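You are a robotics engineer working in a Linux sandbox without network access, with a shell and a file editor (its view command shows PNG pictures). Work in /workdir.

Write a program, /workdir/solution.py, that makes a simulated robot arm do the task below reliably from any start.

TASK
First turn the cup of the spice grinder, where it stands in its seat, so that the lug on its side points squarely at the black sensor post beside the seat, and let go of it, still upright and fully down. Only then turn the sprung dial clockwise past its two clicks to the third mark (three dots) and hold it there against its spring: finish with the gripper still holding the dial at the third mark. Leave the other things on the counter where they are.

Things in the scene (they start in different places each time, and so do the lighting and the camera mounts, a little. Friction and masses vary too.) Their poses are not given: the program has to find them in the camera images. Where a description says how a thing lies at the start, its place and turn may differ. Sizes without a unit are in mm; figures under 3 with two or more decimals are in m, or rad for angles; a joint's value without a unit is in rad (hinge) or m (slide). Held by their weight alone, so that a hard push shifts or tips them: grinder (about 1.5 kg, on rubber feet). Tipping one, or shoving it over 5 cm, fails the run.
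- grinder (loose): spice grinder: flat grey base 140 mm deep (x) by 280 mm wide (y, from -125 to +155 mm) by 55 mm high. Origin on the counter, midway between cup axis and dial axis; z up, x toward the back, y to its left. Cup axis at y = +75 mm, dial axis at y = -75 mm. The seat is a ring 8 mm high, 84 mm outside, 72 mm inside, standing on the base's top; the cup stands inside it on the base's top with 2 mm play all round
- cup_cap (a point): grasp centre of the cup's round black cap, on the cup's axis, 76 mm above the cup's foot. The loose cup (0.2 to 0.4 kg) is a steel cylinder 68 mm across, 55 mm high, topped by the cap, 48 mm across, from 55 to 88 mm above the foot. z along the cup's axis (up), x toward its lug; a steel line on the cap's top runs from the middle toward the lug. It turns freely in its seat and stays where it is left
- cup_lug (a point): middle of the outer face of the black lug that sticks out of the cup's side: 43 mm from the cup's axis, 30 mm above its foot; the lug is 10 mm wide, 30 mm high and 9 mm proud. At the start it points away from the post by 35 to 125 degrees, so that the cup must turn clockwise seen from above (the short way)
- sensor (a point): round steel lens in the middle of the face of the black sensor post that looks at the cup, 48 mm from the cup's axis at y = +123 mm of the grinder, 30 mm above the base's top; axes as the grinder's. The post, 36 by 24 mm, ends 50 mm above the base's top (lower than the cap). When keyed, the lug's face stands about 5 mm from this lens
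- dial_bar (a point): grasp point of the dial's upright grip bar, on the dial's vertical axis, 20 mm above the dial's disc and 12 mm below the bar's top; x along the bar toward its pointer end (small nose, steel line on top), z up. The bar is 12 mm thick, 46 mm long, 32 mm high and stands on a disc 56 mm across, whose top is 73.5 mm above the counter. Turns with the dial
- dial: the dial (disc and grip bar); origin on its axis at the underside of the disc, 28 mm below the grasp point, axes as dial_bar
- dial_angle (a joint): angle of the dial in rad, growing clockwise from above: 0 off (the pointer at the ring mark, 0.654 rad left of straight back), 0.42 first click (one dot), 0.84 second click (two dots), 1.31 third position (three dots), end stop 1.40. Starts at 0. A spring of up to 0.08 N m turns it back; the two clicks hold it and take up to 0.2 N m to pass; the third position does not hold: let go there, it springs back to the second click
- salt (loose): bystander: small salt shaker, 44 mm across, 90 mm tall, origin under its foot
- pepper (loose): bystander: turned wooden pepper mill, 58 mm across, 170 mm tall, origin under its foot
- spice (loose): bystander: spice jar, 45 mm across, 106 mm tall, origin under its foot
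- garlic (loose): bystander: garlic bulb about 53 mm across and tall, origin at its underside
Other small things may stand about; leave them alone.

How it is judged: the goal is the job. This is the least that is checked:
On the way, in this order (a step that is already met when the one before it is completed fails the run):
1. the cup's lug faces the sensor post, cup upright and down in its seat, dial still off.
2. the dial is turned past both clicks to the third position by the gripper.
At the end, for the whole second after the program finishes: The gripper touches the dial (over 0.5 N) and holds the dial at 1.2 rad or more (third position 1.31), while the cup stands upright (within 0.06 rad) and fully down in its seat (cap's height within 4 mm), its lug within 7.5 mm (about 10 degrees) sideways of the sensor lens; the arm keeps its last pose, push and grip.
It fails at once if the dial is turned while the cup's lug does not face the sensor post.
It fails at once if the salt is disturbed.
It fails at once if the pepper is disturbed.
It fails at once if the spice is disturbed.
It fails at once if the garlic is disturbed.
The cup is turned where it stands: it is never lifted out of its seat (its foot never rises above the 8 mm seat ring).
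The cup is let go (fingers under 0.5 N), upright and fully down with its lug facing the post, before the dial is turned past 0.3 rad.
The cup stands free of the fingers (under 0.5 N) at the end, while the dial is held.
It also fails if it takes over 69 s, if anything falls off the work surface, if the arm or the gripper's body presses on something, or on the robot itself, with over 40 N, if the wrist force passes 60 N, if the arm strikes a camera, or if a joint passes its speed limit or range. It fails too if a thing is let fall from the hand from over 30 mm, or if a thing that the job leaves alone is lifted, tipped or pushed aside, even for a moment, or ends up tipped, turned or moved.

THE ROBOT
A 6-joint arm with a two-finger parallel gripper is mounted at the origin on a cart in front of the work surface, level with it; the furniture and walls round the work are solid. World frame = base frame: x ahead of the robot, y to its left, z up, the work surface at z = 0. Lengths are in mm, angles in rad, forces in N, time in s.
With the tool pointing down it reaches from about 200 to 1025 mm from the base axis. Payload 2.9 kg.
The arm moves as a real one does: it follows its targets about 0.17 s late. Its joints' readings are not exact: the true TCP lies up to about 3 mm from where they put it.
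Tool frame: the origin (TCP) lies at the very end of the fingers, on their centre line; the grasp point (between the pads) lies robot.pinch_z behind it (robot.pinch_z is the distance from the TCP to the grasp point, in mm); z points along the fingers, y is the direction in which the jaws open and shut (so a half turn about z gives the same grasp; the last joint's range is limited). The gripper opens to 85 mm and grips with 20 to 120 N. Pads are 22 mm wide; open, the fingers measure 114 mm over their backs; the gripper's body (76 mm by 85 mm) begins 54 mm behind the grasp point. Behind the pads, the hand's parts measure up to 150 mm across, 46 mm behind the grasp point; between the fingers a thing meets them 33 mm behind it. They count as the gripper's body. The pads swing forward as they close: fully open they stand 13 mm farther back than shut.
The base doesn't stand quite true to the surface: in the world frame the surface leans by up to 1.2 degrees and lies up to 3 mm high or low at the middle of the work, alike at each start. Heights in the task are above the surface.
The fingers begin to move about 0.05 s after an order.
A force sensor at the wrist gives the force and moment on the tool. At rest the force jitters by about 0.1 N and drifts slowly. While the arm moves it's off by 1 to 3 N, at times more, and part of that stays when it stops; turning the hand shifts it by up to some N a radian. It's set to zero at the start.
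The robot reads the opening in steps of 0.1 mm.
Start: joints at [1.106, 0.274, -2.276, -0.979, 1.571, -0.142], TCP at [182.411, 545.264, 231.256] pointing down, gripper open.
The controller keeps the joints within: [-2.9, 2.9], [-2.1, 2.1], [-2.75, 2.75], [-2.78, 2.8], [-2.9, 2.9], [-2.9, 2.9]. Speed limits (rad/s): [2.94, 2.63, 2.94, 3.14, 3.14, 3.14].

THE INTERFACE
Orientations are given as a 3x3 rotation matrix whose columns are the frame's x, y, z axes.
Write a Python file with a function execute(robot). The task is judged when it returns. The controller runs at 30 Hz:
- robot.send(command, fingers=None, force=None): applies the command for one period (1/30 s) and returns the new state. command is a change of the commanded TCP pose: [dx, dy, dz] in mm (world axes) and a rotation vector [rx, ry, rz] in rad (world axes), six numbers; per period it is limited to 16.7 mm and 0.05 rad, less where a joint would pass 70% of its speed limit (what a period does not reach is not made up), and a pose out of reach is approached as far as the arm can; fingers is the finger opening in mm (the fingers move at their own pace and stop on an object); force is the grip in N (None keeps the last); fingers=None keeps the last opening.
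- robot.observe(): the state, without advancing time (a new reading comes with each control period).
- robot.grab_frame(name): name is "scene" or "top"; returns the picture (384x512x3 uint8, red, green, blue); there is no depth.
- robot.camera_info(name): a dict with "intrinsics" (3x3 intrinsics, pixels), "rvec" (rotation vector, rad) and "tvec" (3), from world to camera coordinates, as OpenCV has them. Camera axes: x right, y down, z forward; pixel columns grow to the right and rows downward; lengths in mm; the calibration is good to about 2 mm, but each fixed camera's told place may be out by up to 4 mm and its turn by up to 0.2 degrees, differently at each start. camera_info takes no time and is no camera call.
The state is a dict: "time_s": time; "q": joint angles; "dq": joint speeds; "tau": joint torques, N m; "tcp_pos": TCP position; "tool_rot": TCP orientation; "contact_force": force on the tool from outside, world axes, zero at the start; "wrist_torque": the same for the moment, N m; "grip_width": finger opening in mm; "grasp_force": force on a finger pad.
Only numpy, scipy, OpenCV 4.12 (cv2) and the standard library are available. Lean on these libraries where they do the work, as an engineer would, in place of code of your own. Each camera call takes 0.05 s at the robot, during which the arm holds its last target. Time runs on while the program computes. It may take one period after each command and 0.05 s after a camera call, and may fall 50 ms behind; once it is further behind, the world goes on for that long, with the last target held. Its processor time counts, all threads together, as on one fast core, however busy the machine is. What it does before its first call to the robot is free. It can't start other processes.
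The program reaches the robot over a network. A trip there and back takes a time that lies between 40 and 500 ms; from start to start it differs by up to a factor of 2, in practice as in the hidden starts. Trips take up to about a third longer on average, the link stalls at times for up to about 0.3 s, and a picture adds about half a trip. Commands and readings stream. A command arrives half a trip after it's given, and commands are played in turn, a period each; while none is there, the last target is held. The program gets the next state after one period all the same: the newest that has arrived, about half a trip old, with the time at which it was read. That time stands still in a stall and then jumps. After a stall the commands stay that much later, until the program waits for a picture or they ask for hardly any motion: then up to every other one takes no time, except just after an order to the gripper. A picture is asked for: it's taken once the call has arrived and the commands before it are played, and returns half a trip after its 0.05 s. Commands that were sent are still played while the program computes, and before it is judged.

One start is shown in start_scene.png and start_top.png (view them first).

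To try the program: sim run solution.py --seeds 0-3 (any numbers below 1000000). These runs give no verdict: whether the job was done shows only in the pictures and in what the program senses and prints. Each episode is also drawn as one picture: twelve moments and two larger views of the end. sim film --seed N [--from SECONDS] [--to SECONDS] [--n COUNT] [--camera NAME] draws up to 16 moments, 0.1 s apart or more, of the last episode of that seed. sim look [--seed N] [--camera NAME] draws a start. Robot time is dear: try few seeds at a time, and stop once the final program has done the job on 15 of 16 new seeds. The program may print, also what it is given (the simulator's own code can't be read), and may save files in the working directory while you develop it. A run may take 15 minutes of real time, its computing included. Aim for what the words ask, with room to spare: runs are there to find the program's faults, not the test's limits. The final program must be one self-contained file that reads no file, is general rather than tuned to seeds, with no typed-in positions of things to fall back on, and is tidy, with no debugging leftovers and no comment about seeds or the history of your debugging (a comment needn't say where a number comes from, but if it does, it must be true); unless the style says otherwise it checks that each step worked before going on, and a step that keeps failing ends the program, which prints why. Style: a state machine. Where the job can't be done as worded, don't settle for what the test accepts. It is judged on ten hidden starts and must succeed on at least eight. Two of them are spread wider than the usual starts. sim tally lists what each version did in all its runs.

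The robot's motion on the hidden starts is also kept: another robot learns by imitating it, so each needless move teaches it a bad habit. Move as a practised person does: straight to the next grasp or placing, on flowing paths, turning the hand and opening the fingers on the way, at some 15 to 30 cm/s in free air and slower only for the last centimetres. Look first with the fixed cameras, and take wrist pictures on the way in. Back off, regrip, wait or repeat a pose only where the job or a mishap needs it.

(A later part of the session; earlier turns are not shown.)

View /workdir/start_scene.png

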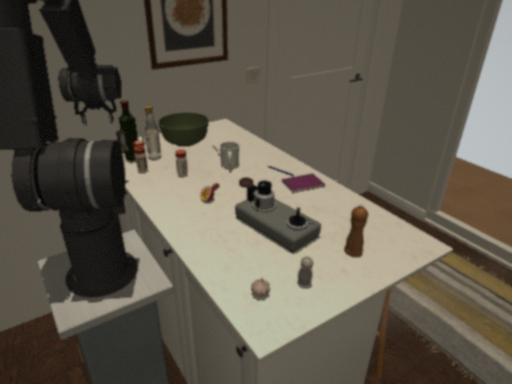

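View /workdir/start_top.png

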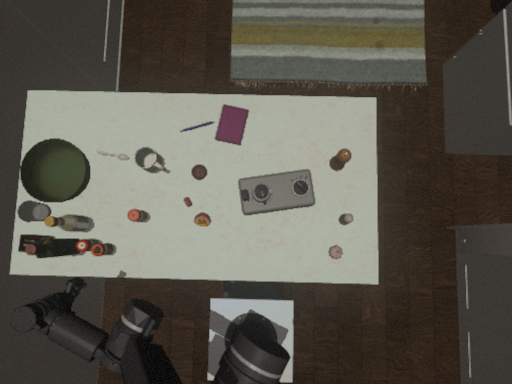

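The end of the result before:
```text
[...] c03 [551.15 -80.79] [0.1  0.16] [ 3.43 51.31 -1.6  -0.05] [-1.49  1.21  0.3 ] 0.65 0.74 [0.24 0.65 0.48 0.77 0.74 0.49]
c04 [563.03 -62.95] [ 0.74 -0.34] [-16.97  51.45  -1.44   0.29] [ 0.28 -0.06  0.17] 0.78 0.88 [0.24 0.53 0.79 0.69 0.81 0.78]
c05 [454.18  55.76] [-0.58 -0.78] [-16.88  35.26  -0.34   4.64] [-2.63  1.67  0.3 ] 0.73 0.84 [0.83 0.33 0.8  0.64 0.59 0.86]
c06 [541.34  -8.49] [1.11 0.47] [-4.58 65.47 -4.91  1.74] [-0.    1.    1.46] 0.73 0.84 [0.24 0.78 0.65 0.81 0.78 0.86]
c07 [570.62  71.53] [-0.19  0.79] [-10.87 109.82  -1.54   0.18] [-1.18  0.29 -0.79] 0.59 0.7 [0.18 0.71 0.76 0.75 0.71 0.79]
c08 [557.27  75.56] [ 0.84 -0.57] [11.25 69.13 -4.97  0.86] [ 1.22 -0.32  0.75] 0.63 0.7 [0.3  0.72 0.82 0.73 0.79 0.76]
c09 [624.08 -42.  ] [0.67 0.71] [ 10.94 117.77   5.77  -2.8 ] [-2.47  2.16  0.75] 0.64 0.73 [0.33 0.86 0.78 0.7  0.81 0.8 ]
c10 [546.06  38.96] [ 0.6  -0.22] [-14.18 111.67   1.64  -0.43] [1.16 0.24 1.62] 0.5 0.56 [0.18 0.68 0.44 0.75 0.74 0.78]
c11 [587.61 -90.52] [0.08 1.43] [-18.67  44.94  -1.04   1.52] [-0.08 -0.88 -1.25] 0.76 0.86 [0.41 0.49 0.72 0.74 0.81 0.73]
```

```bash
cd /workdir; cat > part_motion.py <<'E'

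# -------------------------------------------------------------------- motion

PERIOD = 1 / 30
FREE_SPEED, NEAR_SPEED, ACCEL = 280.0, 50.0, 700.0
FREE_TURN_RATE = 1.3


def hand_rotation(yaw):
    """Pointing down, with the tool's x axis at this yaw."""
    return rot_z(yaw) @ np.diag([1.0, -1.0, -1.0])


def ease(u):
    u = np.clip(u, 0.0, 1.0)
    return u * u * (3 - 2 * u)


class Arm:
    """Streams the pose of the downward-pointing hand and keeps track of what was commanded."""

    def __init__(self, robot):
        self.robot = robot
        self.state = robot.observe()
        self.pos = np.array(self.state["tcp_pos"], float)
        self.rot = np.array(self.state["tool_rot"], float)
        self.yaw = self.seen_yaw()

    def seen_yaw(self):
        rot = self.state["tool_rot"]
        return np.arctan2(rot[1][0], rot[0][0])

    def step(self, pos=None, yaw=None, fingers=None, force=None):
        pos = self.pos if pos is None else np.array(pos, float)
        self.yaw = self.yaw if yaw is None else yaw
        rot = hand_rotation(self.yaw)
        turn = Rotation.from_matrix(rot @ self.rot.T).as_rotvec()
        self.state = self.robot.send(np.r_[pos - self.pos, turn], fingers=fingers, force=force)
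        self.pos, self.rot = pos, rot

    def glide(self, controls, yaw, turn_span=(0.0, 0.85), fingers=None):
        points = np.vstack([self.pos, *controls])
        knots = np.r_[0, 0, np.linspace(0, 1, len(points) - 1), 1, 1]
        path = BSpline(knots, points, 2)(np.linspace(0, 1, 400))
        ds = np.linalg.norm(np.diff(path, axis=0), axis=1) + 1e-9
        s = np.r_[0, np.cumsum(ds)]
        share = s / s[-1]
        yaws = self.yaw + (yaw - self.yaw) * ease((share - turn_span[0]) / (turn_span[1] - turn_span[0]))
        bend = np.linalg.norm(np.gradient(np.gradient(path, s, axis=0), s, axis=0), axis=1)
        speed = np.minimum.reduce([np.minimum(FREE_SPEED, NEAR_SPEED + 4.0 * (s[-1] - s)),
                                   np.sqrt(1.5 * ACCEL / (bend + 1e-9)),
                                   FREE_TURN_RATE / (np.abs(np.gradient(yaws, s)) + 1e-9)])
        speed[[0, -1]] = 0.0
        speed = np.sqrt(np.min(speed ** 2 + 2 * ACCEL * np.abs(s[:, None] - s), axis=1))
        times = np.r_[0, np.cumsum(2 * ds / (speed[1:] + speed[:-1]))]
        for t in np.linspace(0, times[-1], int(times[-1] / PERIOD) + 2)[1:]:
            pos = np.array([np.interp(t, times, c) for c in path.T])
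            self.step(pos, np.interp(t, times, yaws), fingers(pos) if fingers else None)

    def wait(self,n,**k):
        for _ in range(n): self.step(**k)

def execute(robot):
    a=Arm(robot)
    top,sc=Picture(robot,'top'),Picture(robot,'scene');p=find_grinder(top);sh=triangulate(top,sc,p)
    print(p,sh)
    P=p.copy();P[:3]+=sh
    cup=frame(P,'cup')[1];dial=frame(P,'dial')[1]
    yd=P[YAW]+DIAL_OFF
    y0=min(yd+P[LUG],2.5)
    up=lambda q,z:q+[0,0,z]
    a.glide([np.r_[cup[:2],215],up(cup,165),up(cup,120)],y0,fingers=lambda q:72)
    a.wait(20)
    a.wait(40,fingers=0,force=25)
    for u in np.linspace(0,1,70):a.step(yaw=y0-P[LUG]*ease(u))
    a.wait(20)
    a.wait(20,fingers=70)
    a.glide([up(cup,172),up(dial,172),up(dial,120),up(dial,84)],yd,fingers=lambda q:70 if np.linalg.norm((q-cup)[:2])<50 else 36)
    a.wait(10)
    Picture(robot,'top');Picture(robot,'scene')
    a.wait(40,fingers=0,force=40)
    for u in np.linspace(0,1,60):a.step(yaw=yd-1.31*ease(u))
    a.wait(30)
    Picture(robot,'top');Picture(robot,'scene')
E
cat > logwrap.py <<'E'

_execute=execute
class _L:
    def __init__(s,r):s.r=r;s.log=[];s.pics=[];s.pinch_z=r.pinch_z;s.cmd=np.zeros(6)
    def observe(s):return s.r.observe()
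    def camera_info(s,n):return s.r.camera_info(n)
    def grab_frame(s,n):
        im=s.r.grab_frame(n);s.pics.append((n,len(s.log),im));return im
    def send(s,c,fingers=None,force=None):
        st=s.r.send(c,fingers=fingers,force=force);s.cmd=s.cmd+c;s.log.append((s.cmd,fingers,st));return st
def execute(robot):
    import pickle,os
    l=_L(robot);s0=robot.observe()
    try:_execute(l)
    finally:
        e={}
        if END_PICS:
            e={n:robot.grab_frame(n) for n in('top','scene')}
        k=len(os.listdir('/workdir/logs'));print('log',k)
        pickle.dump(dict(s0=s0,log=l.log,pics=l.pics,end=e,top_info=robot.camera_info('top'),scene_info=robot.camera_info('scene')),open('/workdir/logs/l%03d.pkl'%k,'wb'))
END_PICS=False
E
mkdir -p logs; cat part_vision.py part_motion.py logwrap.py > dev.py; sim run dev.py --seeds 0; sim run dev.py --seeds 9; python3 -c "import matplotlib"
cat > show.py <<'E'
import pickle,sys,numpy as np
np.set_printoptions(precision=2,suppress=True,linewidth=190,floatmode='fixed',sign=' ')
d=pickle.load(open('logs/l%03d.pkl'%int(sys.argv[1]),'rb'));s0=d['s0']
y0=np.arctan2(s0['tool_rot'][1,0],s0['tool_rot'][0,0])
for i,(c,f,s) in enumerate(d['log']):
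    if i>=int(sys.argv[2]) and i%int(sys.argv[3])==0 and (len(sys.argv)<5 or i<int(sys.argv[4])):
        R=s['tool_rot'];print(i,'%.2f'%s['time_s'],c[:3]+s0['tcp_pos'],'%.3f'%(y0+c[5]),f if f is None else round(f,1),'|',s['tcp_pos'],'%.3f'%np.arctan2(R[1,0],R[0,0]),'F',s['contact_force'],'T',s['wrist_torque'],'w %.1f g %.1f'%(s['grip_width'],s['grasp_force']))
E
python3 show.py 0 50 2
```

```text
seed 0: ran (18.77 s, 0.25 s of it while the program computed)
  peaks (forces smoothed over 0.04 s; joint_speed as a share of its limit): {'wrist_N': 22.36, 'joint_speed': 0.37}
  printed:
    [ 6.06770659e+02  3.24289668e+00  0.00000000e+00 -3.49461764e-01
     -9.16550829e-01  6.78160443e-01  1.78994505e+00] [-0.28297803  0.43991247  0.42085635]
    log 0
seed 0 drawn, picture: /workdir/pics/film_13_0.png
1 run
seed 9: ran (18.53 s, 0.14 s of it while the program computed)
  peaks (forces smoothed over 0.04 s; joint_speed as a share of its limit): {'wrist_N': 27.39, 'joint_speed': 0.44}
  printed:
    [ 6.24081193e+02 -4.20007360e+01  0.00000000e+00  1.90902285e-01
      6.73668301e-01  7.14900095e-01  2.05547875e+00] [-2.46890076  2.16119113  0.75444603]
    log 1
seed 9 drawn, picture: /workdir/pics/film_14_9.png
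1 run
50 2.53 [ 469.83  244.21  216.72] 1.887 72 | [ 402.07  314.83  225.00] 1.693 F [-4.41 -0.25  0.78] T [ 0.00  0.04  0.01] w 72.0 g 0.0
52 2.60 [ 482.61  230.84  215.77] 1.919 72 | [ 413.05  300.60  223.48] 1.731 F [-1.86 -1.59 -0.47] T [-0.00  0.04 -0.00] w 72.0 g 0.0
54 2.67 [ 495.40  217.47  214.78] 1.950 72 | [ 424.85  286.90  222.06] 1.768 F [-1.07  0.23 -0.78] T [-0.00  0.07  0.00] w 72.0 g 0.0
56 2.73 [ 508.18  204.10  213.72] 1.978 72 | [ 437.62  273.66  221.21] 1.804 F [ 0.40  1.49 -2.71] T [ 0.01  0.03  0.01] w 72.0 g 0.0
58 2.80 [ 520.96  190.74  212.59] 2.004 72 | [ 450.74  260.55  220.66] 1.840 F [ 0.42  0.04 -2.27] T [-0.01  0.04 -0.01] w 72.0 g 0.0
60 2.87 [ 533.74  177.38  211.38] 2.028 72 | [ 463.85  247.40  220.16] 1.874 F [-0.79 -1.23  0.41] T [-0.01  0.05  0.01] w 72.0 g 0.0
62 2.93 [ 546.51  164.02  210.08] 2.048 72 | [ 476.94  234.22  219.69] 1.907 F [-0.77  1.16  0.23] T [-0.00  0.02 -0.01] w 72.0 g 0.0
64 2.99 [ 559.27  150.67  208.65] 2.065 72 | [ 488.48  222.70  219.35] 1.934 F [-1.45 -2.44  0.26] T [-0.00  0.05  0.00] w 72.0 g 0.0
66 3.07 [ 572.03  137.33  207.06] 2.078 72 | [ 503.37  207.86  218.88] 1.966 F [-1.37  1.13  0.54] T [ 0.00  0.03 -0.00] w 72.0 g 0.0
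68 3.13 [ 584.77  124.01  205.27] 2.088 72 | [ 516.09  194.53  217.82] 1.993 F [-1.57  0.04 -0.11] T [-0.01  0.04 -0.01] w 72.0 g 0.0
70 3.20 [ 597.46  110.73  203.18] 2.093 72 | [ 528.84  181.21  216.69] 2.016 F [-1.99 -1.06 -0.38] T [ 0.00  0.05  0.01] w 72.0 g 0.0
72 3.27 [ 608.76   98.92  200.92] 2.094 72 | [ 541.60  167.89  215.49] 2.037 F [-0.72 -0.39  1.16] T [-0.01  0.06  0.02] w 72.0 g 0.0
74 3.33 [ 617.91   89.35  198.57] 2.094 72 | [ 554.36  154.57  214.18] 2.055 F [-0.56 -1.17 -1.20] T [-0.01  0.05  0.01] w 72.0 g 0.0
76 3.40 [ 624.88   82.06  196.11] 2.094 72 | [ 567.13  141.27  212.73] 2.069 F [-2.44 -1.19  0.95] T [ 0.00  0.07 -0.01] w 72.0 g 0.0
78 3.47 [ 629.58   77.15  193.44] 2.094 72 | [ 579.87  128.00  211.12] 2.079 F [-1.49 -0.22 -0.09] T [-0.00  0.05  0.01] w 72.0 g 0.0
80 3.53 [ 631.53   75.11  190.41] 2.094 72 | [ 592.28  115.15  209.29] 2.085 F [ 0.25 -0.21 -2.35] T [-0.00  0.05 -0.01] w 72.0 g 0.0
82 3.60 [ 631.54   75.10  185.61] 2.094 72 | [ 603.63  103.39  207.24] 2.088 F [-2.15 -0.39 -1.99] T [-0.03  0.04 -0.00] w 72.0 g 0.0
84 3.67 [ 631.54   75.10  177.74] 2.094 72 | [ 613.23   93.36  204.76] 2.090 F [-1.70 -0.80 -0.36] T [-0.03  0.05 -0.00] w 72.0 g 0.0
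86 3.73 [ 631.54   75.10  166.82] 2.094 72 | [ 620.95   85.55  201.50] 2.091 F [-0.94 -0.75  0.04] T [-0.04  0.02 -0.01] w 72.0 g 0.0
88 3.80 [ 631.54   75.10  153.77] 2.094 72 | [ 626.26   80.24  197.44] 2.092 F [-0.14 -1.29  0.99] T [-0.03  0.01 -0.02] w 72.0 g 0.0
90 3.87 [ 631.54   75.10  143.11] 2.094 72 | [ 628.22   77.45  191.87] 2.092 F [-0.51 -0.26 -0.95] T [ 0.00  0.05  0.00] w 72.0 g 0.0
92 3.92 [ 631.54   75.10  134.93] 2.094 72 | [ 629.71   76.47  187.42] 2.093 F [-2.07  0.14 -0.58] T [-0.00  0.08  0.02] w 72.0 g 0.0
94 4.00 [ 631.54   75.10  128.65] 2.094 72 | [ 632.88   76.15  181.32] 2.095 F [-2.53  0.64  0.22] T [-0.01  0.06 -0.01] w 72.0 g 0.0
96 4.07 [ 631.54   75.10  123.83] 2.094 72 | [ 635.34   76.10  173.24] 2.095 F [-0.89 -0.82  2.34] T [-0.02  0.01  0.01] w 72.0 g 0.0
98 4.13 [ 631.54   75.10  120.84] 2.094 72 | [ 635.75   76.08  162.14] 2.095 F [-1.00 -3.21 -0.27] T [-0.01  0.04 -0.01] w 72.0 g 0.0
100 4.20 [ 631.54   75.10  120.42] 2.094 None | [ 634.80   76.06  150.34] 2.096 F [-0.26 -1.29  0.68] T [ 0.02  0.07 -0.01] w 72.0 g 0.0
102 4.27 [ 631.54   75.10  120.42] 2.094 None | [ 633.87   76.05  140.24] 2.096 F [-1.05 -1.21 -0.24] T [-0.00  0.06  0.02] w 72.0 g 0.0
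104 4.33 [ 631.54   75.10  120.42] 2.094 None | [ 633.49   76.02  132.68] 2.096 F [-1.99 -0.11 -0.65] T [ 0.03  0.04 -0.01] w 72.0 g 0.0
106 4.40 [ 631.54   75.10  120.42] 2.094 None | [ 633.19   75.90  127.25] 2.096 F [-2.14  0.26 -0.53] T [-0.01  0.05 -0.00] w 72.0 g 0.0
108 4.47 [ 631.54   75.10  120.42] 2.094 None | [ 632.64   75.73  123.71] 2.095 F [-1.24  0.43 -1.10] T [-0.01  0.04  0.02] w 72.0 g 0.0
110 4.53 [ 631.54   75.10  120.42] 2.094 None | [ 632.29   75.56  122.20] 2.095 F [-1.25  0.10 -0.53] T [ 0.01  0.07  0.00] w 72.0 g 0.0
112 4.60 [ 631.54   75.10  120.42] 2.094 None | [ 632.32   75.44  122.12] 2.095 F [-1.17 -0.01 -0.05] T [ 0.01  0.04 -0.01] w 72.0 g 0.0
114 4.67 [ 631.54   75.10  120.42] 2.094 None | [ 632.46   75.35  122.34] 2.095 F [-1.53 -0.55 -0.26] T [ 0.01  0.05 -0.02] w 72.0 g 0.0
116 4.73 [ 631.54   75.10  120.42] 2.094 None | [ 632.49   75.29  122.42] 2.095 F [-1.37 -0.30  0.09] T [-0.00  0.07  0.00] w 72.0 g 0.0
118 4.80 [ 631.54   75.10  120.42] 2.094 None | [ 632.43   75.25  122.41] 2.095 F [-1.45 -0.12 -0.18] T [-0.01  0.05  0.00] w 72.0 g 0.0
120 4.87 [ 631.54   75.10  120.42] 2.094 0 | [ 632.35   75.22  122.37] 2.095 F [-1.54 -0.29  0.05] T [-0.03  0.05  0.02] w 72.0 g 0.0
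122 4.93 [ 631.54   75.10  120.42] 2.094 0 | [ 632.26   75.48  122.23] 2.095 F [-1.20  0.38 -0.01] T [ 0.01  0.05  0.00] w 72.0 g 0.0
124 5.00 [ 631.54   75.10  120.42] 2.094 0 | [ 632.04   75.50  121.66] 2.094 F [-1.33 -0.34 -0.16] T [ 0.01  0.07  0.00] w 72.0 g 0.0
126 5.07 [ 631.54   75.10  120.42] 2.094 0 | [ 631.83   75.49  121.10] 2.094 F [-1.29 -0.48 -0.57] T [ 0.00  0.06  0.02] w 72.0 g 0.0
128 5.13 [ 631.54   75.10  120.42] 2.094 0 | [ 631.70   75.49  120.79] 2.094 F [-1.77 -0.40 -0.43] T [ 0.01  0.05 -0.01] w 65.0 g 0.0
130 5.20 [ 631.54   75.10  120.42] 2.094 0 | [ 631.65   75.46  120.72] 2.094 F [-6.32 -4.11  4.74] T [-0.68  1.02  0.02] w 55.4 g 2.6
132 5.27 [ 631.54   75.10  120.42] 2.094 0 | [ 631.66   75.33  120.76] 2.094 F [-12.33  -6.95  15.79] T [-1.34  2.50 -0.01] w 47.4 g 25.9
134 5.33 [ 631.54   75.10  120.42] 2.094 0 | [ 631.68   75.20  120.79] 2.094 F [-11.50  -5.23  13.21] T [-1.11  2.23  0.02] w 47.4 g 25.7
136 5.40 [ 631.54   75.10  120.42] 2.094 0 | [ 631.67   75.15  120.78] 2.094 F [-11.29  -4.69  13.09] T [-1.04  2.15  0.03] w 47.4 g 25.6
138 5.47 [ 631.54   75.10  120.42] 2.094 0 | [ 631.67   75.14  120.77] 2.094 F [-11.16  -4.76  13.28] T [-1.03  2.18  0.01] w 47.4 g 25.6
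140 5.53 [ 631.54   75.10  120.42] 2.094 0 | [ 631.67   75.14  120.77] 2.094 F [-11.15  -4.91  13.07] T [-1.01  2.13  0.02] w 47.4 g 25.6
142 5.60 [ 631.54   75.10  120.42] 2.094 0 | [ 631.66   75.14  120.77] 2.094 F [-11.29  -5.10  13.14] T [-1.03  2.15  0.02] w 47.4 g 25.6
144 5.67 [ 631.54   75.10  120.42] 2.094 0 | [ 631.66   75.14  120.77] 2.094 F [-11.20  -4.87  13.45] T [-1.02  2.16  0.02] w 47.4 g 25.6
146 5.73 [ 631.54   75.10  120.42] 2.094 0 | [ 631.66   75.14  120.77] 2.094 F [-11.12  -4.88  13.54] T [-1.02  2.16  0.02] w 47.4 g 25.6
148 5.80 [ 631.54   75.10  120.42] 2.094 0 | [ 631.67   75.14  120.78] 2.094 F [-11.24  -4.80  13.16] T [-1.02  2.17  0.01] w 47.4 g 25.6
150 5.87 [ 631.54   75.10  120.42] 2.094 0 | [ 631.66   75.14  120.77] 2.094 F [-11.19  -4.82  13.39] T [-1.02  2.18  0.03] w 47.4 g 25.6
152 5.93 [ 631.54   75.10  120.42] 2.094 0 | [ 631.66   75.14  120.77] 2.094 F [-11.16  -4.64  13.14] T [-1.02  2.17  0.01] w 47.4 g 25.6
154 6.00 [ 631.54   75.10  120.42] 2.094 0 | [ 631.66   75.14  120.77] 2.094 F [-10.98  -4.86  13.38] T [-1.02  2.17  0.00] w 47.4 g 25.6
156 6.07 [ 631.54   75.10  120.42] 2.094 0 | [ 631.66   75.14  120.77] 2.094 F [-11.18  -4.85  13.44] T [-1.02  2.16 -0.00] w 47.4 g 25.6
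158 6.13 [ 631.54   75.10  120.42] 2.094 0 | [ 631.66   75.14  120.77] 2.094 F [-11.26  -4.89  13.27] T [-1.06  2.17  0.01] w 47.4 g 25.6
160 6.20 [ 631.54   75.10  120.42] 2.094 None | [ 631.66   75.14  120.77] 2.094 F [-11.17  -4.80  13.33] T [-1.03  2.17  0.02] w 47.4 g 25.6
162 6.27 [ 631.54   75.10  120.42] 2.090 None | [ 631.66   75.14  120.77] 2.094 F [-11.17  -5.06  13.25] T [-1.02  2.17  0.01] w 47.4 g 25.6
164 6.33 [ 631.54   75.10  120.42] 2.077 None | [ 631.67   75.14  120.77] 2.094 F [-11.11  -4.91  13.18] T [-1.04  2.17  0.02] w 47.4 g 25.6
166 6.40 [ 631.54   75.10  120.42] 2.056 None | [ 631.66   75.14  120.77] 2.094 F [-11.26  -4.96  13.22] T [-1.02  2.16  0.02] w 47.4 g 25.6
168 6.46 [ 631.54   75.10  120.42] 2.028 None | [ 631.66   75.14  120.77] 2.094 F [-11.20  -4.93  13.17] T [-1.04  2.17  0.02] w 47.4 g 25.6
170 6.53 [ 631.54   75.10  120.42] 1.993 None | [ 631.67   75.14  120.78] 2.094 F [-11.17  -4.92  13.40] T [-1.02  2.15  0.01] w 47.4 g 25.6
172 6.60 [ 631.54   75.10  120.42] 1.951 None | [ 631.66   75.14  120.77] 2.094 F [-11.22  -4.99  13.29] T [-1.03  2.17  0.03] w 47.4 g 25.6
174 6.67 [ 631.54   75.10  120.42] 1.903 None | [ 631.67   75.15  120.78] 2.082 F [-10.68  -4.32  13.43] T [-0.91  2.16  0.08] w 47.4 g 25.5
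176 6.73 [ 631.54   75.10  120.42] 1.850 None | [ 631.67   75.15  120.78] 2.063 F [-12.25  -4.39  15.01] T [-0.89  2.35  0.16] w 47.4 g 25.7
178 6.80 [ 631.54   75.10  120.42] 1.793 None | [ 631.67   75.15  120.78] 2.037 F [-12.81  -4.66  14.79] T [-0.96  2.40  0.18] w 47.4 g 25.8
180 6.87 [ 631.54   75.10  120.42] 1.731 None | [ 631.66   75.15  120.77] 2.004 F [-11.22  -3.89  14.67] T [-0.89  2.17  0.20] w 47.4 g 25.6
182 6.93 [ 631.54   75.10  120.42] 1.665 None | [ 631.67   75.15  120.78] 1.964 F [-10.67  -4.01  13.72] T [-0.90  2.06  0.20] w 47.4 g 25.4
184 7.00 [ 631.54   75.10  120.42] 1.595 None | [ 631.66   75.15  120.77] 1.919 F [-11.35  -4.46  13.71] T [-1.01  2.22  0.22] w 47.4 g 25.5
186 7.07 [ 631.54   75.10  120.42] 1.524 None | [ 631.66   75.14  120.78] 1.868 F [-13.24  -4.90  15.71] T [-1.04  2.58  0.22] w 47.4 g 25.9
188 7.13 [ 631.54   75.10  120.42] 1.449 None | [ 631.66   75.14  120.77] 1.812 F [-14.71  -4.18  17.73] T [-1.00  2.91  0.24] w 47.4 g 26.2
190 7.20 [ 631.54   75.10  120.42] 1.374 None | [ 631.65   75.16  120.77] 1.752 F [-15.18  -3.76  17.60] T [-0.86  3.07  0.21] w 47.4 g 26.4
192 7.27 [ 631.54   75.10  120.42] 1.297 None | [ 631.75   75.16  120.88] 1.688 F [-13.20  -2.29  11.90] T [-0.70  2.67  0.15] w 47.4 g 26.0
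194 7.33 [ 631.54   75.10  120.42] 1.219 None | [ 631.78   75.16  120.90] 1.620 F [-9.28 -3.18  9.46] T [-0.59  2.02  0.14] w 47.4 g 25.3
196 7.40 [ 631.54   75.10  120.42] 1.141 None | [ 631.84   75.16  120.95] 1.550 F [-7.90 -2.21  9.04] T [-0.59  1.58  0.15] w 47.4 g 24.9
198 7.47 [ 631.54   75.10  120.42] 1.064 None | [ 631.87   75.16  120.99] 1.477 F [-9.24 -1.60  8.79] T [-0.54  1.85  0.15] w 47.4 g 25.1
200 7.53 [ 631.54   75.10  120.42] 0.987 None | [ 631.90   75.17  121.03] 1.402 F [-8.85 -1.38  9.26] T [-0.49  1.94  0.15] w 47.4 g 25.2
202 7.59 [ 631.54   75.10  120.42] 0.912 None | [ 631.95   75.17  121.07] 1.335 F [-8.13 -1.74  8.08] T [-0.39  1.74  0.14] w 47.4 g 25.0
204 7.67 [ 631.54   75.10  120.42] 0.839 None | [ 631.99   75.17  121.11] 1.249 F [-7.05 -1.28  5.65] T [-0.36  1.27  0.09] w 47.4 g 24.6
206 7.73 [ 631.54   75.10  120.42] 0.769 None | [ 632.07   75.16  121.19] 1.172 F [-4.27 -1.13  5.23] T [-0.54  0.76  0.10] w 47.3 g 24.8
208 7.80 [ 631.54   75.10  120.42] 0.701 None | [ 632.11   75.16  121.24] 1.095 F [-4.76 -1.48  7.03] T [-0.52  1.07  0.11] w 47.3 g 25.0
210 7.87 [ 631.54   75.10  120.42] 0.637 None | [ 632.15   75.17  121.28] 1.019 F [-5.57 -1.67  8.82] T [-0.42  1.27  0.12] w 47.3 g 25.2
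212 7.93 [ 631.54   75.10  120.42] 0.577 None | [ 632.18   75.17  121.32] 0.944 F [-6.01  0.20  9.01] T [-0.40  1.25  0.14] w 47.3 g 25.2
214 8.00 [ 631.54   75.10  120.42] 0.522 None | [ 632.27   75.14  121.40] 0.871 F [-3.93 -4.07  6.57] T [-0.92  0.61  0.15] w 47.3 g 24.5
216 8.07 [ 631.54   75.10  120.42] 0.471 None | [ 632.31   75.14  121.44] 0.800 F [-3.39 -2.78  5.55] T [-0.93  0.58  0.14] w 47.3 g 24.6
218 8.13 [ 631.54   75.10  120.42] 0.427 None | [ 632.34   75.12  121.47] 0.732 F [-3.69 -5.30  8.26] T [-1.15  0.66  0.14] w 47.3 g 24.6
220 8.20 [ 631.54   75.10  120.42] 0.388 None | [ 632.33   75.13  121.47] 0.668 F [-4.07 -4.14  8.24] T [-1.11  0.63  0.11] w 47.3 g 24.4
222 8.26 [ 631.54   75.10  120.42] 0.356 None | [ 632.32   75.13  121.45] 0.615 F [-1.99 -5.21  6.93] T [-1.11  0.64  0.08] w 47.3 g 24.5
224 8.32 [ 631.54   75.10  120.42] 0.331 None | [ 632.34   75.10  121.47] 0.558 F [-1.56 -8.40  7.41] T [-1.62  0.35  0.12] w 47.3 g 24.4
226 8.40 [ 631.54   75.10  120.42] 0.314 None | [ 632.34   75.09  121.46] 0.500 F [-1.30 -8.13  6.48] T [-1.88  0.27  0.14] w 47.2 g 24.7
228 8.47 [ 631.54   75.10  120.42] 0.306 None | [ 632.34   75.09  121.46] 0.454 F [-2.07 -8.20  5.73] T [-1.89  0.34  0.15] w 47.2 g 24.8
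230 8.53 [ 631.54   75.10  120.42] 0.305 None | [ 632.33   75.10  121.46] 0.415 F [-1.79 -6.58  5.20] T [-1.75  0.46  0.15] w 47.2 g 24.8
232 8.60 [ 631.54   75.10  120.42] 0.305 None | [ 632.34   75.07  121.47] 0.381 F [-2.26 -9.59  7.08] T [-2.15  0.57  0.18] w 47.2 g 24.9
234 8.67 [ 631.54   75.10  120.42] 0.305 None | [ 632.32   75.09  121.46] 0.355 F [-2.82 -9.04  6.11] T [-2.02  0.66  0.15] w 47.2 g 25.0
236 8.73 [ 631.54   75.10  120.42] 0.305 None | [ 632.34   75.09  121.47] 0.337 F [-2.19 -8.18  8.17] T [-1.97  0.65  0.16] w 47.2 g 25.0
238 8.80 [ 631.54   75.10  120.42] 0.305 None | [ 632.33   75.08  121.47] 0.326 F [-2.76 -8.61  8.11] T [-2.06  0.73  0.15] w 47.2 g 25.0
240 8.87 [ 631.54   75.10  120.42] 0.305 None | [ 632.34   75.08  121.47] 0.320 F [-3.43 -8.75  8.32] T [-2.12  0.75  0.17] w 47.2 g 25.0
242 8.93 [ 631.54   75.10  120.42] 0.305 None | [ 632.34   75.08  121.47] 0.316 F [-3.77 -8.91  8.78] T [-2.14  0.79  0.20] w 47.2 g 25.0
244 9.00 [ 631.54   75.10  120.42] 0.305 None | [ 632.32   75.09  121.45] 0.315 F [-2.85 -8.00  6.75] T [-1.83  0.65  0.10] w 47.2 g 24.9
246 9.07 [ 631.54   75.10  120.42] 0.305 None | [ 632.32   75.09  121.45] 0.314 F [-2.96 -7.99  6.47] T [-1.81  0.68  0.11] w 47.2 g 24.9
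248 9.13 [ 631.54   75.10  120.42] 0.305 None | [ 632.32   75.10  121.45] 0.313 F [-2.95 -7.84  6.63] T [-1.79  0.69  0.15] w 47.2 g 24.9
250 9.20 [ 631.54   75.10  120.42] 0.305 70 | [ 632.32   75.09  121.46] 0.313 F [-2.93 -7.93  6.53] T [-1.83  0.69  0.14] w 47.2 g 24.9
252 9.27 [ 631.54   75.10  120.42] 0.305 70 | [ 632.32   75.09  121.45] 0.313 F [-2.76 -7.84  6.72] T [-1.82  0.70  0.12] w 47.2 g 24.9
254 9.33 [ 631.54   75.10  120.42] 0.305 70 | [ 632.32   75.09  121.45] 0.313 F [-2.93 -7.77  6.64] T [-1.81  0.70  0.13] w 47.2 g 24.9
256 9.40 [ 631.54   75.10  120.42] 0.305 70 | [ 632.32   75.09  121.45] 0.313 F [-2.80 -7.92  6.62] T [-1.82  0.69  0.14] w 47.2 g 24.9
258 9.47 [ 631.54   75.10  120.42] 0.305 70 | [ 632.29   75.18  121.42] 0.312 F [ 0.75 -1.37 -0.13] T [-0.05 -0.03 -0.02] w 54.2 g 0.0
260 9.53 [ 631.54   75.10  120.42] 0.305 70 | [ 632.30   75.19  121.43] 0.310 F [ 1.31 -0.92 -0.29] T [-0.03 -0.03 -0.01] w 64.0 g 0.0
262 9.60 [ 631.54   75.10  120.42] 0.305 70 | [ 632.12   75.19  121.31] 0.308 F [ 1.37 -1.23  0.43] T [-0.02 -0.03 -0.01] w 69.8 g 0.0
264 9.67 [ 631.54   75.10  120.42] 0.305 70 | [ 631.72   75.19  121.06] 0.307 F [ 0.74 -1.38  0.23] T [-0.04 -0.03 -0.02] w 69.9 g 0.0
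266 9.73 [ 631.54   75.10  120.42] 0.305 70 | [ 631.53   75.19  120.94] 0.306 F [ 0.93 -1.12 -0.22] T [-0.04 -0.03 -0.02] w 69.9 g 0.0
268 9.80 [ 631.54   75.10  120.42] 0.305 70 | [ 631.52   75.20  120.93] 0.306 F [ 0.98 -1.04 -0.15] T [-0.05 -0.03 -0.02] w 69.9 g 0.0
270 9.87 [ 631.54   75.10  120.96] 0.305 70 | [ 631.52   75.19  120.93] 0.305 F [ 0.93 -1.21 -0.18] T [-0.03 -0.03 -0.03] w 69.9 g 0.0
272 9.93 [ 631.51   75.02  123.81] 0.305 70 | [ 631.52   75.19  120.93] 0.305 F [ 0.78 -1.09 -0.04] T [-0.04 -0.02 -0.02] w 69.9 g 0.0
274 10.00 [ 631.31   74.47  129.77] 0.305 70 | [ 631.52   75.20  120.93] 0.305 F [ 1.07 -1.26  0.05] T [-0.03 -0.03  0.00] w 69.9 g 0.0
276 10.07 [ 630.60   72.47  138.51] 0.305 70 | [ 631.52   75.19  120.93] 0.304 F [ 0.93 -1.33  0.16] T [-0.04 -0.02 -0.02] w 69.9 g 0.0
278 10.13 [ 628.76   67.32  149.15] 0.305 70 | [ 631.52   75.19  120.93] 0.304 F [ 1.12 -1.30  0.01] T [-0.02 -0.03 -0.02] w 69.9 g 0.0
280 10.20 [ 625.46   58.09  158.88] 0.305 70 | [ 631.52   75.19  120.93] 0.304 F [ 0.97 -1.24  0.30] T [-0.03 -0.04 -0.01] w 69.9 g 0.0
282 10.27 [ 620.65   44.64  166.24] 0.305 70 | [ 630.12   75.21  120.03] 0.304 F [ 0.42 -1.10 -1.16] T [-0.03 -0.02 -0.02] w 69.9 g 0.0
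284 10.33 [ 614.69   27.99  170.64] 0.305 36 | [ 628.13   75.13  122.05] 0.304 F [ 1.45 -0.52 -2.27] T [ 0.00 -0.03 -0.02] w 69.9 g 0.0
286 10.40 [ 608.55   10.80  172.30] 0.305 36 | [ 627.76   73.39  130.32] 0.301 F [ 0.34  0.82 -0.49] T [ 0.05 -0.04  0.00] w 69.9 g 0.0
288 10.47 [602.38  -6.46 172.26] 0.305 36 | [ 627.89   68.63  142.22] 0.300 F [ 2.54  1.10 -0.16] T [ 0.03 -0.05 -0.00] w 69.9 g 0.0
290 10.53 [596.21 -23.69 171.15] 0.305 36 | [ 626.39   60.24  153.62] 0.302 F [ 2.37 -0.46  1.52] T [ 0.04 -0.05 -0.02] w 69.9 g 0.0
292 10.60 [590.45 -39.81 168.60] 0.305 36 | [ 622.92   48.16  162.52] 0.302 F [ 2.25 -1.07  0.76] T [ 0.01 -0.03 -0.01] w 63.0 g 0.0
294 10.67 [585.84 -52.72 164.42] 0.305 36 | [ 617.91   33.33  168.25] 0.302 F [ 2.63 -1.64  2.88] T [ 0.02 -0.05 -0.01] w 53.3 g 0.0
296 10.73 [582.61 -61.74 158.44] 0.305 36 | [ 611.58   17.06  170.55] 0.301 F [ 2.34 -1.99  1.01] T [-0.03 -0.03 -0.01] w 43.2 g 0.0
298 10.80 [581.04 -66.14 151.14] 0.305 36 | [ 604.16    0.30  169.83] 0.300 F [-1.13 -3.21  0.41] T [-0.02 -0.02 -0.01] w 36.1 g 0.0
300 10.87 [580.81 -66.78 142.14] 0.305 36 | [597.97 -16.45 168.81] 0.300 F [-0.84 -2.61 -0.06] T [-0.06 -0.01 -0.02] w 36.0 g 0.0
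302 10.93 [580.81 -66.78 130.25] 0.305 36 | [592.51 -31.99 167.00] 0.298 F [ 1.36 -2.83 -1.16] T [-0.05 -0.02 -0.02] w 36.0 g 0.0
304 11.00 [580.81 -66.78 117.10] 0.305 36 | [588.55 -45.20 166.15] 0.297 F [ 0.90 -1.94 -0.61] T [-0.09 -0.00 -0.02] w 36.0 g 0.0
306 11.07 [580.81 -66.78 106.69] 0.305 36 | [586.04 -55.02 163.84] 0.297 F [ 1.51 -1.61 -0.14] T [-0.08  0.00 -0.03] w 36.0 g 0.0
308 11.13 [580.81 -66.78  98.67] 0.305 36 | [584.47 -60.97 158.27] 0.296 F [ 0.18 -2.05  1.10] T [-0.08  0.00  0.00] w 36.0 g 0.0
310 11.20 [580.81 -66.78  92.51] 0.305 36 | [583.87 -63.90 149.85] 0.296 F [-0.60  0.20 -0.34] T [-0.04 -0.01 -0.01] w 36.0 g 0.0
312 11.27 [580.81 -66.78  87.77] 0.305 36 | [583.62 -65.09 138.91] 0.297 F [ 0.28 -1.00  1.23] T [-0.05 -0.01 -0.00] w 36.0 g 0.0
314 11.32 [580.81 -66.78  84.87] 0.305 36 | [583.09 -65.37 128.07] 0.298 F [-0.95 -1.75 -0.09] T [-0.04 -0.02 -0.02] w 36.0 g 0.0
316 11.40 [580.81 -66.78  84.42] 0.305 None | [582.15 -65.31 114.73] 0.298 F [ 1.21 -1.62 -1.43] T [-0.03 -0.03 -0.01] w 36.0 g 0.0
318 11.47 [580.81 -66.78  84.42] 0.305 None | [581.56 -65.22 105.08] 0.298 F [ 0.73 -1.28 -2.43] T [-0.01 -0.00 -0.02] w 36.0 g 0.0
320 11.53 [580.81 -66.78  84.42] 0.305 None | [581.36 -65.19  97.85] 0.299 F [ 0.75 -1.26 -0.83] T [-0.02 -0.03 -0.02] w 36.0 g 0.0
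322 11.60 [580.81 -66.78  84.42] 0.305 None | [581.49 -65.32  92.69] 0.301 F [ 0.47 -0.76 -0.05] T [-0.03 -0.02 -0.00] w 36.0 g 0.0
324 11.67 [580.81 -66.78  84.42] 0.305 None | [581.37 -65.50  89.06] 0.302 F [ 0.91 -1.39 -0.02] T [-0.02 -0.02 -0.03] w 36.0 g 0.0
326 12.41 [580.81 -66.78  84.42] 0.305 0 | [580.58 -66.15  84.74] 0.304 F [ 0.56 -0.35  0.04] T [-0.04 -0.01 -0.01] w 36.0 g 0.0
328 12.47 [580.81 -66.78  84.42] 0.305 0 | [580.58 -66.15  84.72] 0.304 F [ 0.70 -0.35  0.35] T [-0.03 -0.02 -0.02] w 36.0 g 0.0
330 12.53 [580.81 -66.78  84.42] 0.305 0 | [580.58 -66.15  84.71] 0.304 F [ 0.89 -0.14  0.21] T [ 0.01 -0.05 -0.01] w 36.0 g 0.0
332 12.61 [580.81 -66.78  84.42] 0.305 0 | [580.50 -66.43  84.69] 0.304 F [ 0.91 -0.37  0.17] T [-0.03 -0.02 -0.02] w 36.0 g 0.0
334 12.68 [580.81 -66.78  84.42] 0.305 0 | [580.50 -66.44  84.68] 0.304 F [ 1.03 -0.42 -0.03] T [-0.01 -0.04 -0.03] w 28.9 g 0.0
336 12.74 [580.81 -66.78  84.42] 0.305 0 | [580.49 -66.43  84.67] 0.304 F [ 1.08 -0.46  0.18] T [ 0.00 -0.04 -0.01] w 19.0 g 0.0
338 12.81 [580.81 -66.78  84.42] 0.305 0 | [580.55 -66.77  84.80] 0.305 F [ 1.72 -1.59  5.17] T [-0.18 -0.16  0.02] w 11.0 g 44.4
340 12.88 [580.81 -66.78  84.42] 0.305 0 | [580.57 -66.82  84.84] 0.304 F [ 1.01  0.02  1.82] T [ 0.20  0.01  0.02] w 11.0 g 43.9
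342 12.94 [580.81 -66.78  84.42] 0.305 0 | [580.57 -66.82  84.84] 0.305 F [ 1.09 -0.32  1.65] T [ 0.13  0.00  0.02] w 11.0 g 43.8
344 13.01 [580.81 -66.78  84.42] 0.305 0 | [580.57 -66.82  84.84] 0.305 F [ 1.27 -0.43  1.75] T [ 0.13  0.01  0.03] w 11.0 g 43.8
346 13.07 [580.81 -66.78  84.42] 0.305 0 | [580.57 -66.82  84.84] 0.305 F [ 1.20 -0.34  1.44] T [ 0.14  0.00  0.03] w 11.0 g 43.8
348 13.13 [580.81 -66.78  84.42] 0.305 0 | [580.57 -66.82  84.84] 0.305 F [ 1.03 -0.24  1.85] T [ 0.14  0.00 -0.00] w 11.0 g 43.8
350 13.21 [580.81 -66.78  84.42] 0.305 0 | [580.57 -66.82  84.84] 0.305 F [ 1.16 -0.33  1.69] T [ 0.14 -0.02  0.03] w 11.0 g 43.8
352 13.28 [580.81 -66.78  84.42] 0.305 0 | [580.57 -66.82  84.84] 0.305 F [ 1.15 -0.34  1.50] T [ 0.13  0.02  0.02] w 11.0 g 43.8
354 13.34 [580.81 -66.78  84.42] 0.305 0 | [580.57 -66.82  84.84] 0.305 F [ 1.05 -0.20  1.70] T [ 0.12  0.00  0.03] w 11.0 g 43.8
356 13.41 [580.81 -66.78  84.42] 0.305 0 | [580.57 -66.82  84.84] 0.305 F [ 1.06 -0.51  1.60] T [ 0.12 -0.01  0.01] w 11.0 g 43.8
358 13.47 [580.81 -66.78  84.42] 0.305 0 | [580.57 -66.81  84.84] 0.305 F [ 1.01 -0.45  1.61] T [ 0.12  0.01  0.01] w 11.0 g 43.8
360 13.54 [580.81 -66.78  84.42] 0.305 0 | [580.57 -66.82  84.84] 0.305 F [ 0.94 -0.43  1.75] T [ 0.15 -0.01  0.00] w 11.0 g 43.8
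362 13.61 [580.81 -66.78  84.42] 0.305 0 | [580.57 -66.82  84.84] 0.304 F [ 1.17 -0.21  1.77] T [ 0.12 -0.01  0.00] w 11.0 g 43.8
364 13.68 [580.81 -66.78  84.42] 0.305 0 | [580.57 -66.82  84.84] 0.305 F [ 1.05 -0.22  1.70] T [ 0.12  0.01  0.01] w 11.0 g 43.8
366 13.74 [580.81 -66.78  84.42] 0.305 None | [580.57 -66.82  84.84] 0.305 F [ 1.21 -0.37  1.69] T [ 0.12 -0.00  0.02] w 11.0 g 43.8
368 13.81 [580.81 -66.78  84.42] 0.300 None | [580.57 -66.82  84.84] 0.305 F [ 0.86 -0.27  1.68] T [ 0.15  0.00  0.02] w 11.0 g 43.8
370 13.88 [580.81 -66.78  84.42] 0.287 None | [580.57 -66.82  84.84] 0.305 F [ 1.03 -0.29  1.78] T [ 0.12  0.01  0.02] w 11.0 g 43.8
372 13.94 [580.81 -66.78  84.42] 0.267 None | [580.57 -66.82  84.84] 0.305 F [ 1.00 -0.28  1.71] T [ 0.15 -0.00  0.03] w 11.0 g 43.8
374 14.01 [580.81 -66.78  84.42] 0.239 None | [580.57 -66.82  84.84] 0.305 F [ 0.96 -0.24  1.73] T [ 0.13  0.01  0.03] w 11.0 g 43.8
376 14.07 [580.81 -66.78  84.42] 0.204 None | [580.57 -66.82  84.84] 0.305 F [ 1.04 -0.28  1.68] T [ 0.14 -0.01  0.02] w 11.0 g 43.8
378 14.14 [580.81 -66.78  84.42] 0.164 None | [580.57 -66.82  84.84] 0.304 F [ 1.14 -0.18  1.42] T [ 0.14 -0.00  0.03] w 11.0 g 43.9
380 14.21 [580.81 -66.78  84.42] 0.118 None | [580.58 -66.84  84.85] 0.289 F [ 1.82 -2.24  1.52] T [-0.23 -0.10  0.03] w 11.0 g 43.8
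382 14.28 [580.81 -66.78  84.42] 0.068 None | [580.58 -66.87  84.85] 0.268 F [ 2.06 -5.14  0.71] T [-0.72 -0.21  0.10] w 11.0 g 43.8
384 14.34 [580.81 -66.78  84.42] 0.013 None | [580.59 -66.90  84.86] 0.243 F [ 2.77 -7.82  0.50] T [-1.31 -0.35  0.12] w 11.0 g 43.8
386 14.41 [580.81 -66.78  84.42] -0.045 None | [580.58 -66.91  84.86] 0.211 F [ 3.08 -9.02  0.58] T [-1.45 -0.24  0.11] w 11.0 g 43.8
388 14.47 [580.81 -66.78  84.42] -0.106 None | [580.58 -66.91  84.86] 0.172 F [ 1.74 -8.73  1.00] T [-1.53 -0.10  0.09] w 11.0 g 43.8
390 14.54 [580.81 -66.78  84.42] -0.169 None | [580.57 -66.91  84.85] 0.129 F [ 1.17 -9.38  0.68] T [-1.63  0.00  0.10] w 11.0 g 43.8
392 14.61 [580.81 -66.78  84.42] -0.234 None | [580.57 -66.92  84.85] 0.080 F [ 1.18 -9.94  1.47] T [-1.68  0.06  0.06] w 11.0 g 43.8
394 14.68 [580.81 -66.78  84.42] -0.301 None | [580.57 -66.92  84.85] 0.027 F [ 0.65 -9.33  0.90] T [-1.71  0.12  0.06] w 11.0 g 43.9
396 14.74 [580.81 -66.78  84.42] -0.367 None | [580.57 -66.92  84.85] -0.029 F [  0.03 -10.30   1.20] T [-1.79  0.17  0.03] w 11.0 g 43.9
398 14.81 [580.81 -66.78  84.42] -0.434 None | [580.57 -66.92  84.85] -0.089 F [ 0.12 -9.30  2.93] T [-1.84  0.25  0.06] w 11.0 g 44.0
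400 14.88 [580.81 -66.78  84.42] -0.499 None | [580.56 -66.92  84.85] -0.151 F [ -0.40 -11.13   0.83] T [-1.81  0.31  0.11] w 11.0 g 44.1
402 14.94 [580.81 -66.78  84.42] -0.563 None | [580.56 -66.92  84.84] -0.214 F [ -1.85 -10.65   1.79] T [-1.79  0.43  0.15] w 11.0 g 44.1
404 15.01 [580.81 -66.78  84.42] -0.626 None | [580.52 -67.06  84.84] -0.279 F [ -1.89 -10.46   1.45] T [-1.71  0.47  0.12] w 11.0 g 44.1
406 15.07 [580.81 -66.78  84.42] -0.685 None | [580.47 -67.25  84.84] -0.345 F [-2.36 -9.72  3.07] T [-1.81  0.58  0.12] w 11.0 g 44.1
408 15.14 [580.81 -66.78  84.42] -0.742 None | [580.46 -67.25  84.84] -0.411 F [-3.71 -9.81  2.49] T [-1.84  0.71  0.07] w 11.0 g 44.2
410 15.21 [580.81 -66.78  84.42] -0.794 None | [580.46 -67.26  84.84] -0.476 F [ -3.17 -10.80   3.21] T [-1.90  0.79  0.05] w 11.0 g 44.2
412 15.28 [580.81 -66.78  84.42] -0.843 None | [580.46 -67.26  84.84] -0.540 F [ -3.05 -10.52   2.76] T [-1.90  0.85  0.09] w 11.0 g 44.3
414 15.34 [580.81 -66.78  84.42] -0.886 None | [580.46 -67.26  84.84] -0.602 F [ -4.42 -10.75   2.31] T [-1.91  0.92  0.09] w 11.0 g 44.3
416 15.41 [580.81 -66.78  84.42] -0.923 None | [580.45 -67.25  84.83] -0.662 F [ -4.02 -11.15   4.59] T [-1.89  1.04  0.08] w 11.0 g 44.4
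418 15.47 [580.81 -66.78  84.42] -0.955 None | [580.45 -67.25  84.84] -0.719 F [ -4.60 -10.59   3.82] T [-1.88  1.11  0.10] w 11.0 g 44.4
420 15.54 [580.81 -66.78  84.42] -0.979 None | [580.44 -67.25  84.83] -0.772 F [ -5.23 -10.99   3.73] T [-1.86  1.18  0.09] w 11.0 g 44.4
422 15.61 [580.81 -66.78  84.42] -0.996 None | [580.44 -67.25  84.83] -0.821 F [ -4.25 -10.30   4.23] T [-1.83  1.22  0.08] w 11.0 g 44.5
424 15.68 [580.81 -66.78  84.42] -1.004 None | [580.44 -67.25  84.83] -0.864 F [ -4.38 -10.11   3.85] T [-1.81  1.31  0.08] w 11.0 g 44.5
426 15.74 [580.81 -66.78  84.42] -1.005 None | [580.44 -67.25  84.82] -0.903 F [-4.62 -9.88  4.72] T [-1.78  1.35  0.08] w 11.0 g 44.5
428 15.81 [580.81 -66.78  84.42] -1.005 None | [580.43 -67.24  84.83] -0.935 F [-6.14 -9.82  4.48] T [-1.78  1.42  0.11] w 11.0 g 44.5
430 15.88 [580.81 -66.78  84.42] -1.005 None | [580.43 -67.24  84.82] -0.961 F [-6.01 -9.56  4.28] T [-1.73  1.43  0.10] w 11.0 g 44.5
432 15.94 [580.81 -66.78  84.42] -1.005 None | [580.43 -67.24  84.82] -0.979 F [-6.19 -9.05  4.13] T [-1.72  1.47  0.09] w 11.0 g 44.5
434 16.00 [580.81 -66.78  84.42] -1.005 None | [580.43 -67.24  84.82] -0.989 F [-6.39 -9.36  4.75] T [-1.72  1.49  0.11] w 11.0 g 44.5
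436 16.07 [580.81 -66.78  84.42] -1.005 None | [580.43 -67.24  84.82] -0.996 F [-6.29 -9.53  4.66] T [-1.72  1.48  0.07] w 11.0 g 44.6
438 16.14 [580.81 -66.78  84.42] -1.005 None | [580.43 -67.24  84.82] -0.999 F [-6.33 -9.34  4.41] T [-1.73  1.51  0.10] w 11.0 g 44.6
440 16.21 [580.81 -66.78  84.42] -1.005 None | [580.43 -67.24  84.82] -1.001 F [-6.56 -9.60  4.26] T [-1.74  1.50  0.10] w 11.0 g 44.6
442 16.27 [580.81 -66.78  84.42] -1.005 None | [580.43 -67.24  84.82] -1.001 F [-6.49 -9.71  4.59] T [-1.73  1.50  0.08] w 11.0 g 44.6
444 16.34 [580.81 -66.78  84.42] -1.005 None | [580.43 -67.24  84.82] -1.002 F [-6.53 -9.58  4.43] T [-1.72  1.51  0.10] w 11.0 g 44.6
446 16.40 [580.81 -66.78  84.42] -1.005 None | [580.43 -67.24  84.82] -1.002 F [-6.85 -9.59  4.51] T [-1.73  1.52  0.09] w 11.0 g 44.6
448 16.48 [580.81 -66.78  84.42] -1.005 None | [580.43 -67.24  84.82] -1.002 F [-6.69 -9.29  4.49] T [-1.71  1.50  0.08] w 11.0 g 44.6
450 16.54 [580.81 -66.78  84.42] -1.005 None | [580.43 -67.24  84.82] -1.002 F [-6.73 -9.57  4.53] T [-1.73  1.52  0.09] w 11.0 g 44.6
452 16.61 [580.81 -66.78  84.42] -1.005 None | [580.43 -67.24  84.82] -1.002 F [-6.53 -9.42  4.35] T [-1.72  1.51  0.08] w 11.0 g 44.6
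454 16.68 [580.81 -66.78  84.42] -1.005 None | [580.43 -67.24  84.82] -1.002 F [-6.60 -9.48  4.62] T [-1.73  1.51  0.08] w 11.0 g 44.6
Traceback (most recent call last):
  File "<string>", line 1, in <module>
    import matplotlib
ModuleNotFoundError: No module named 'matplotlib'
```

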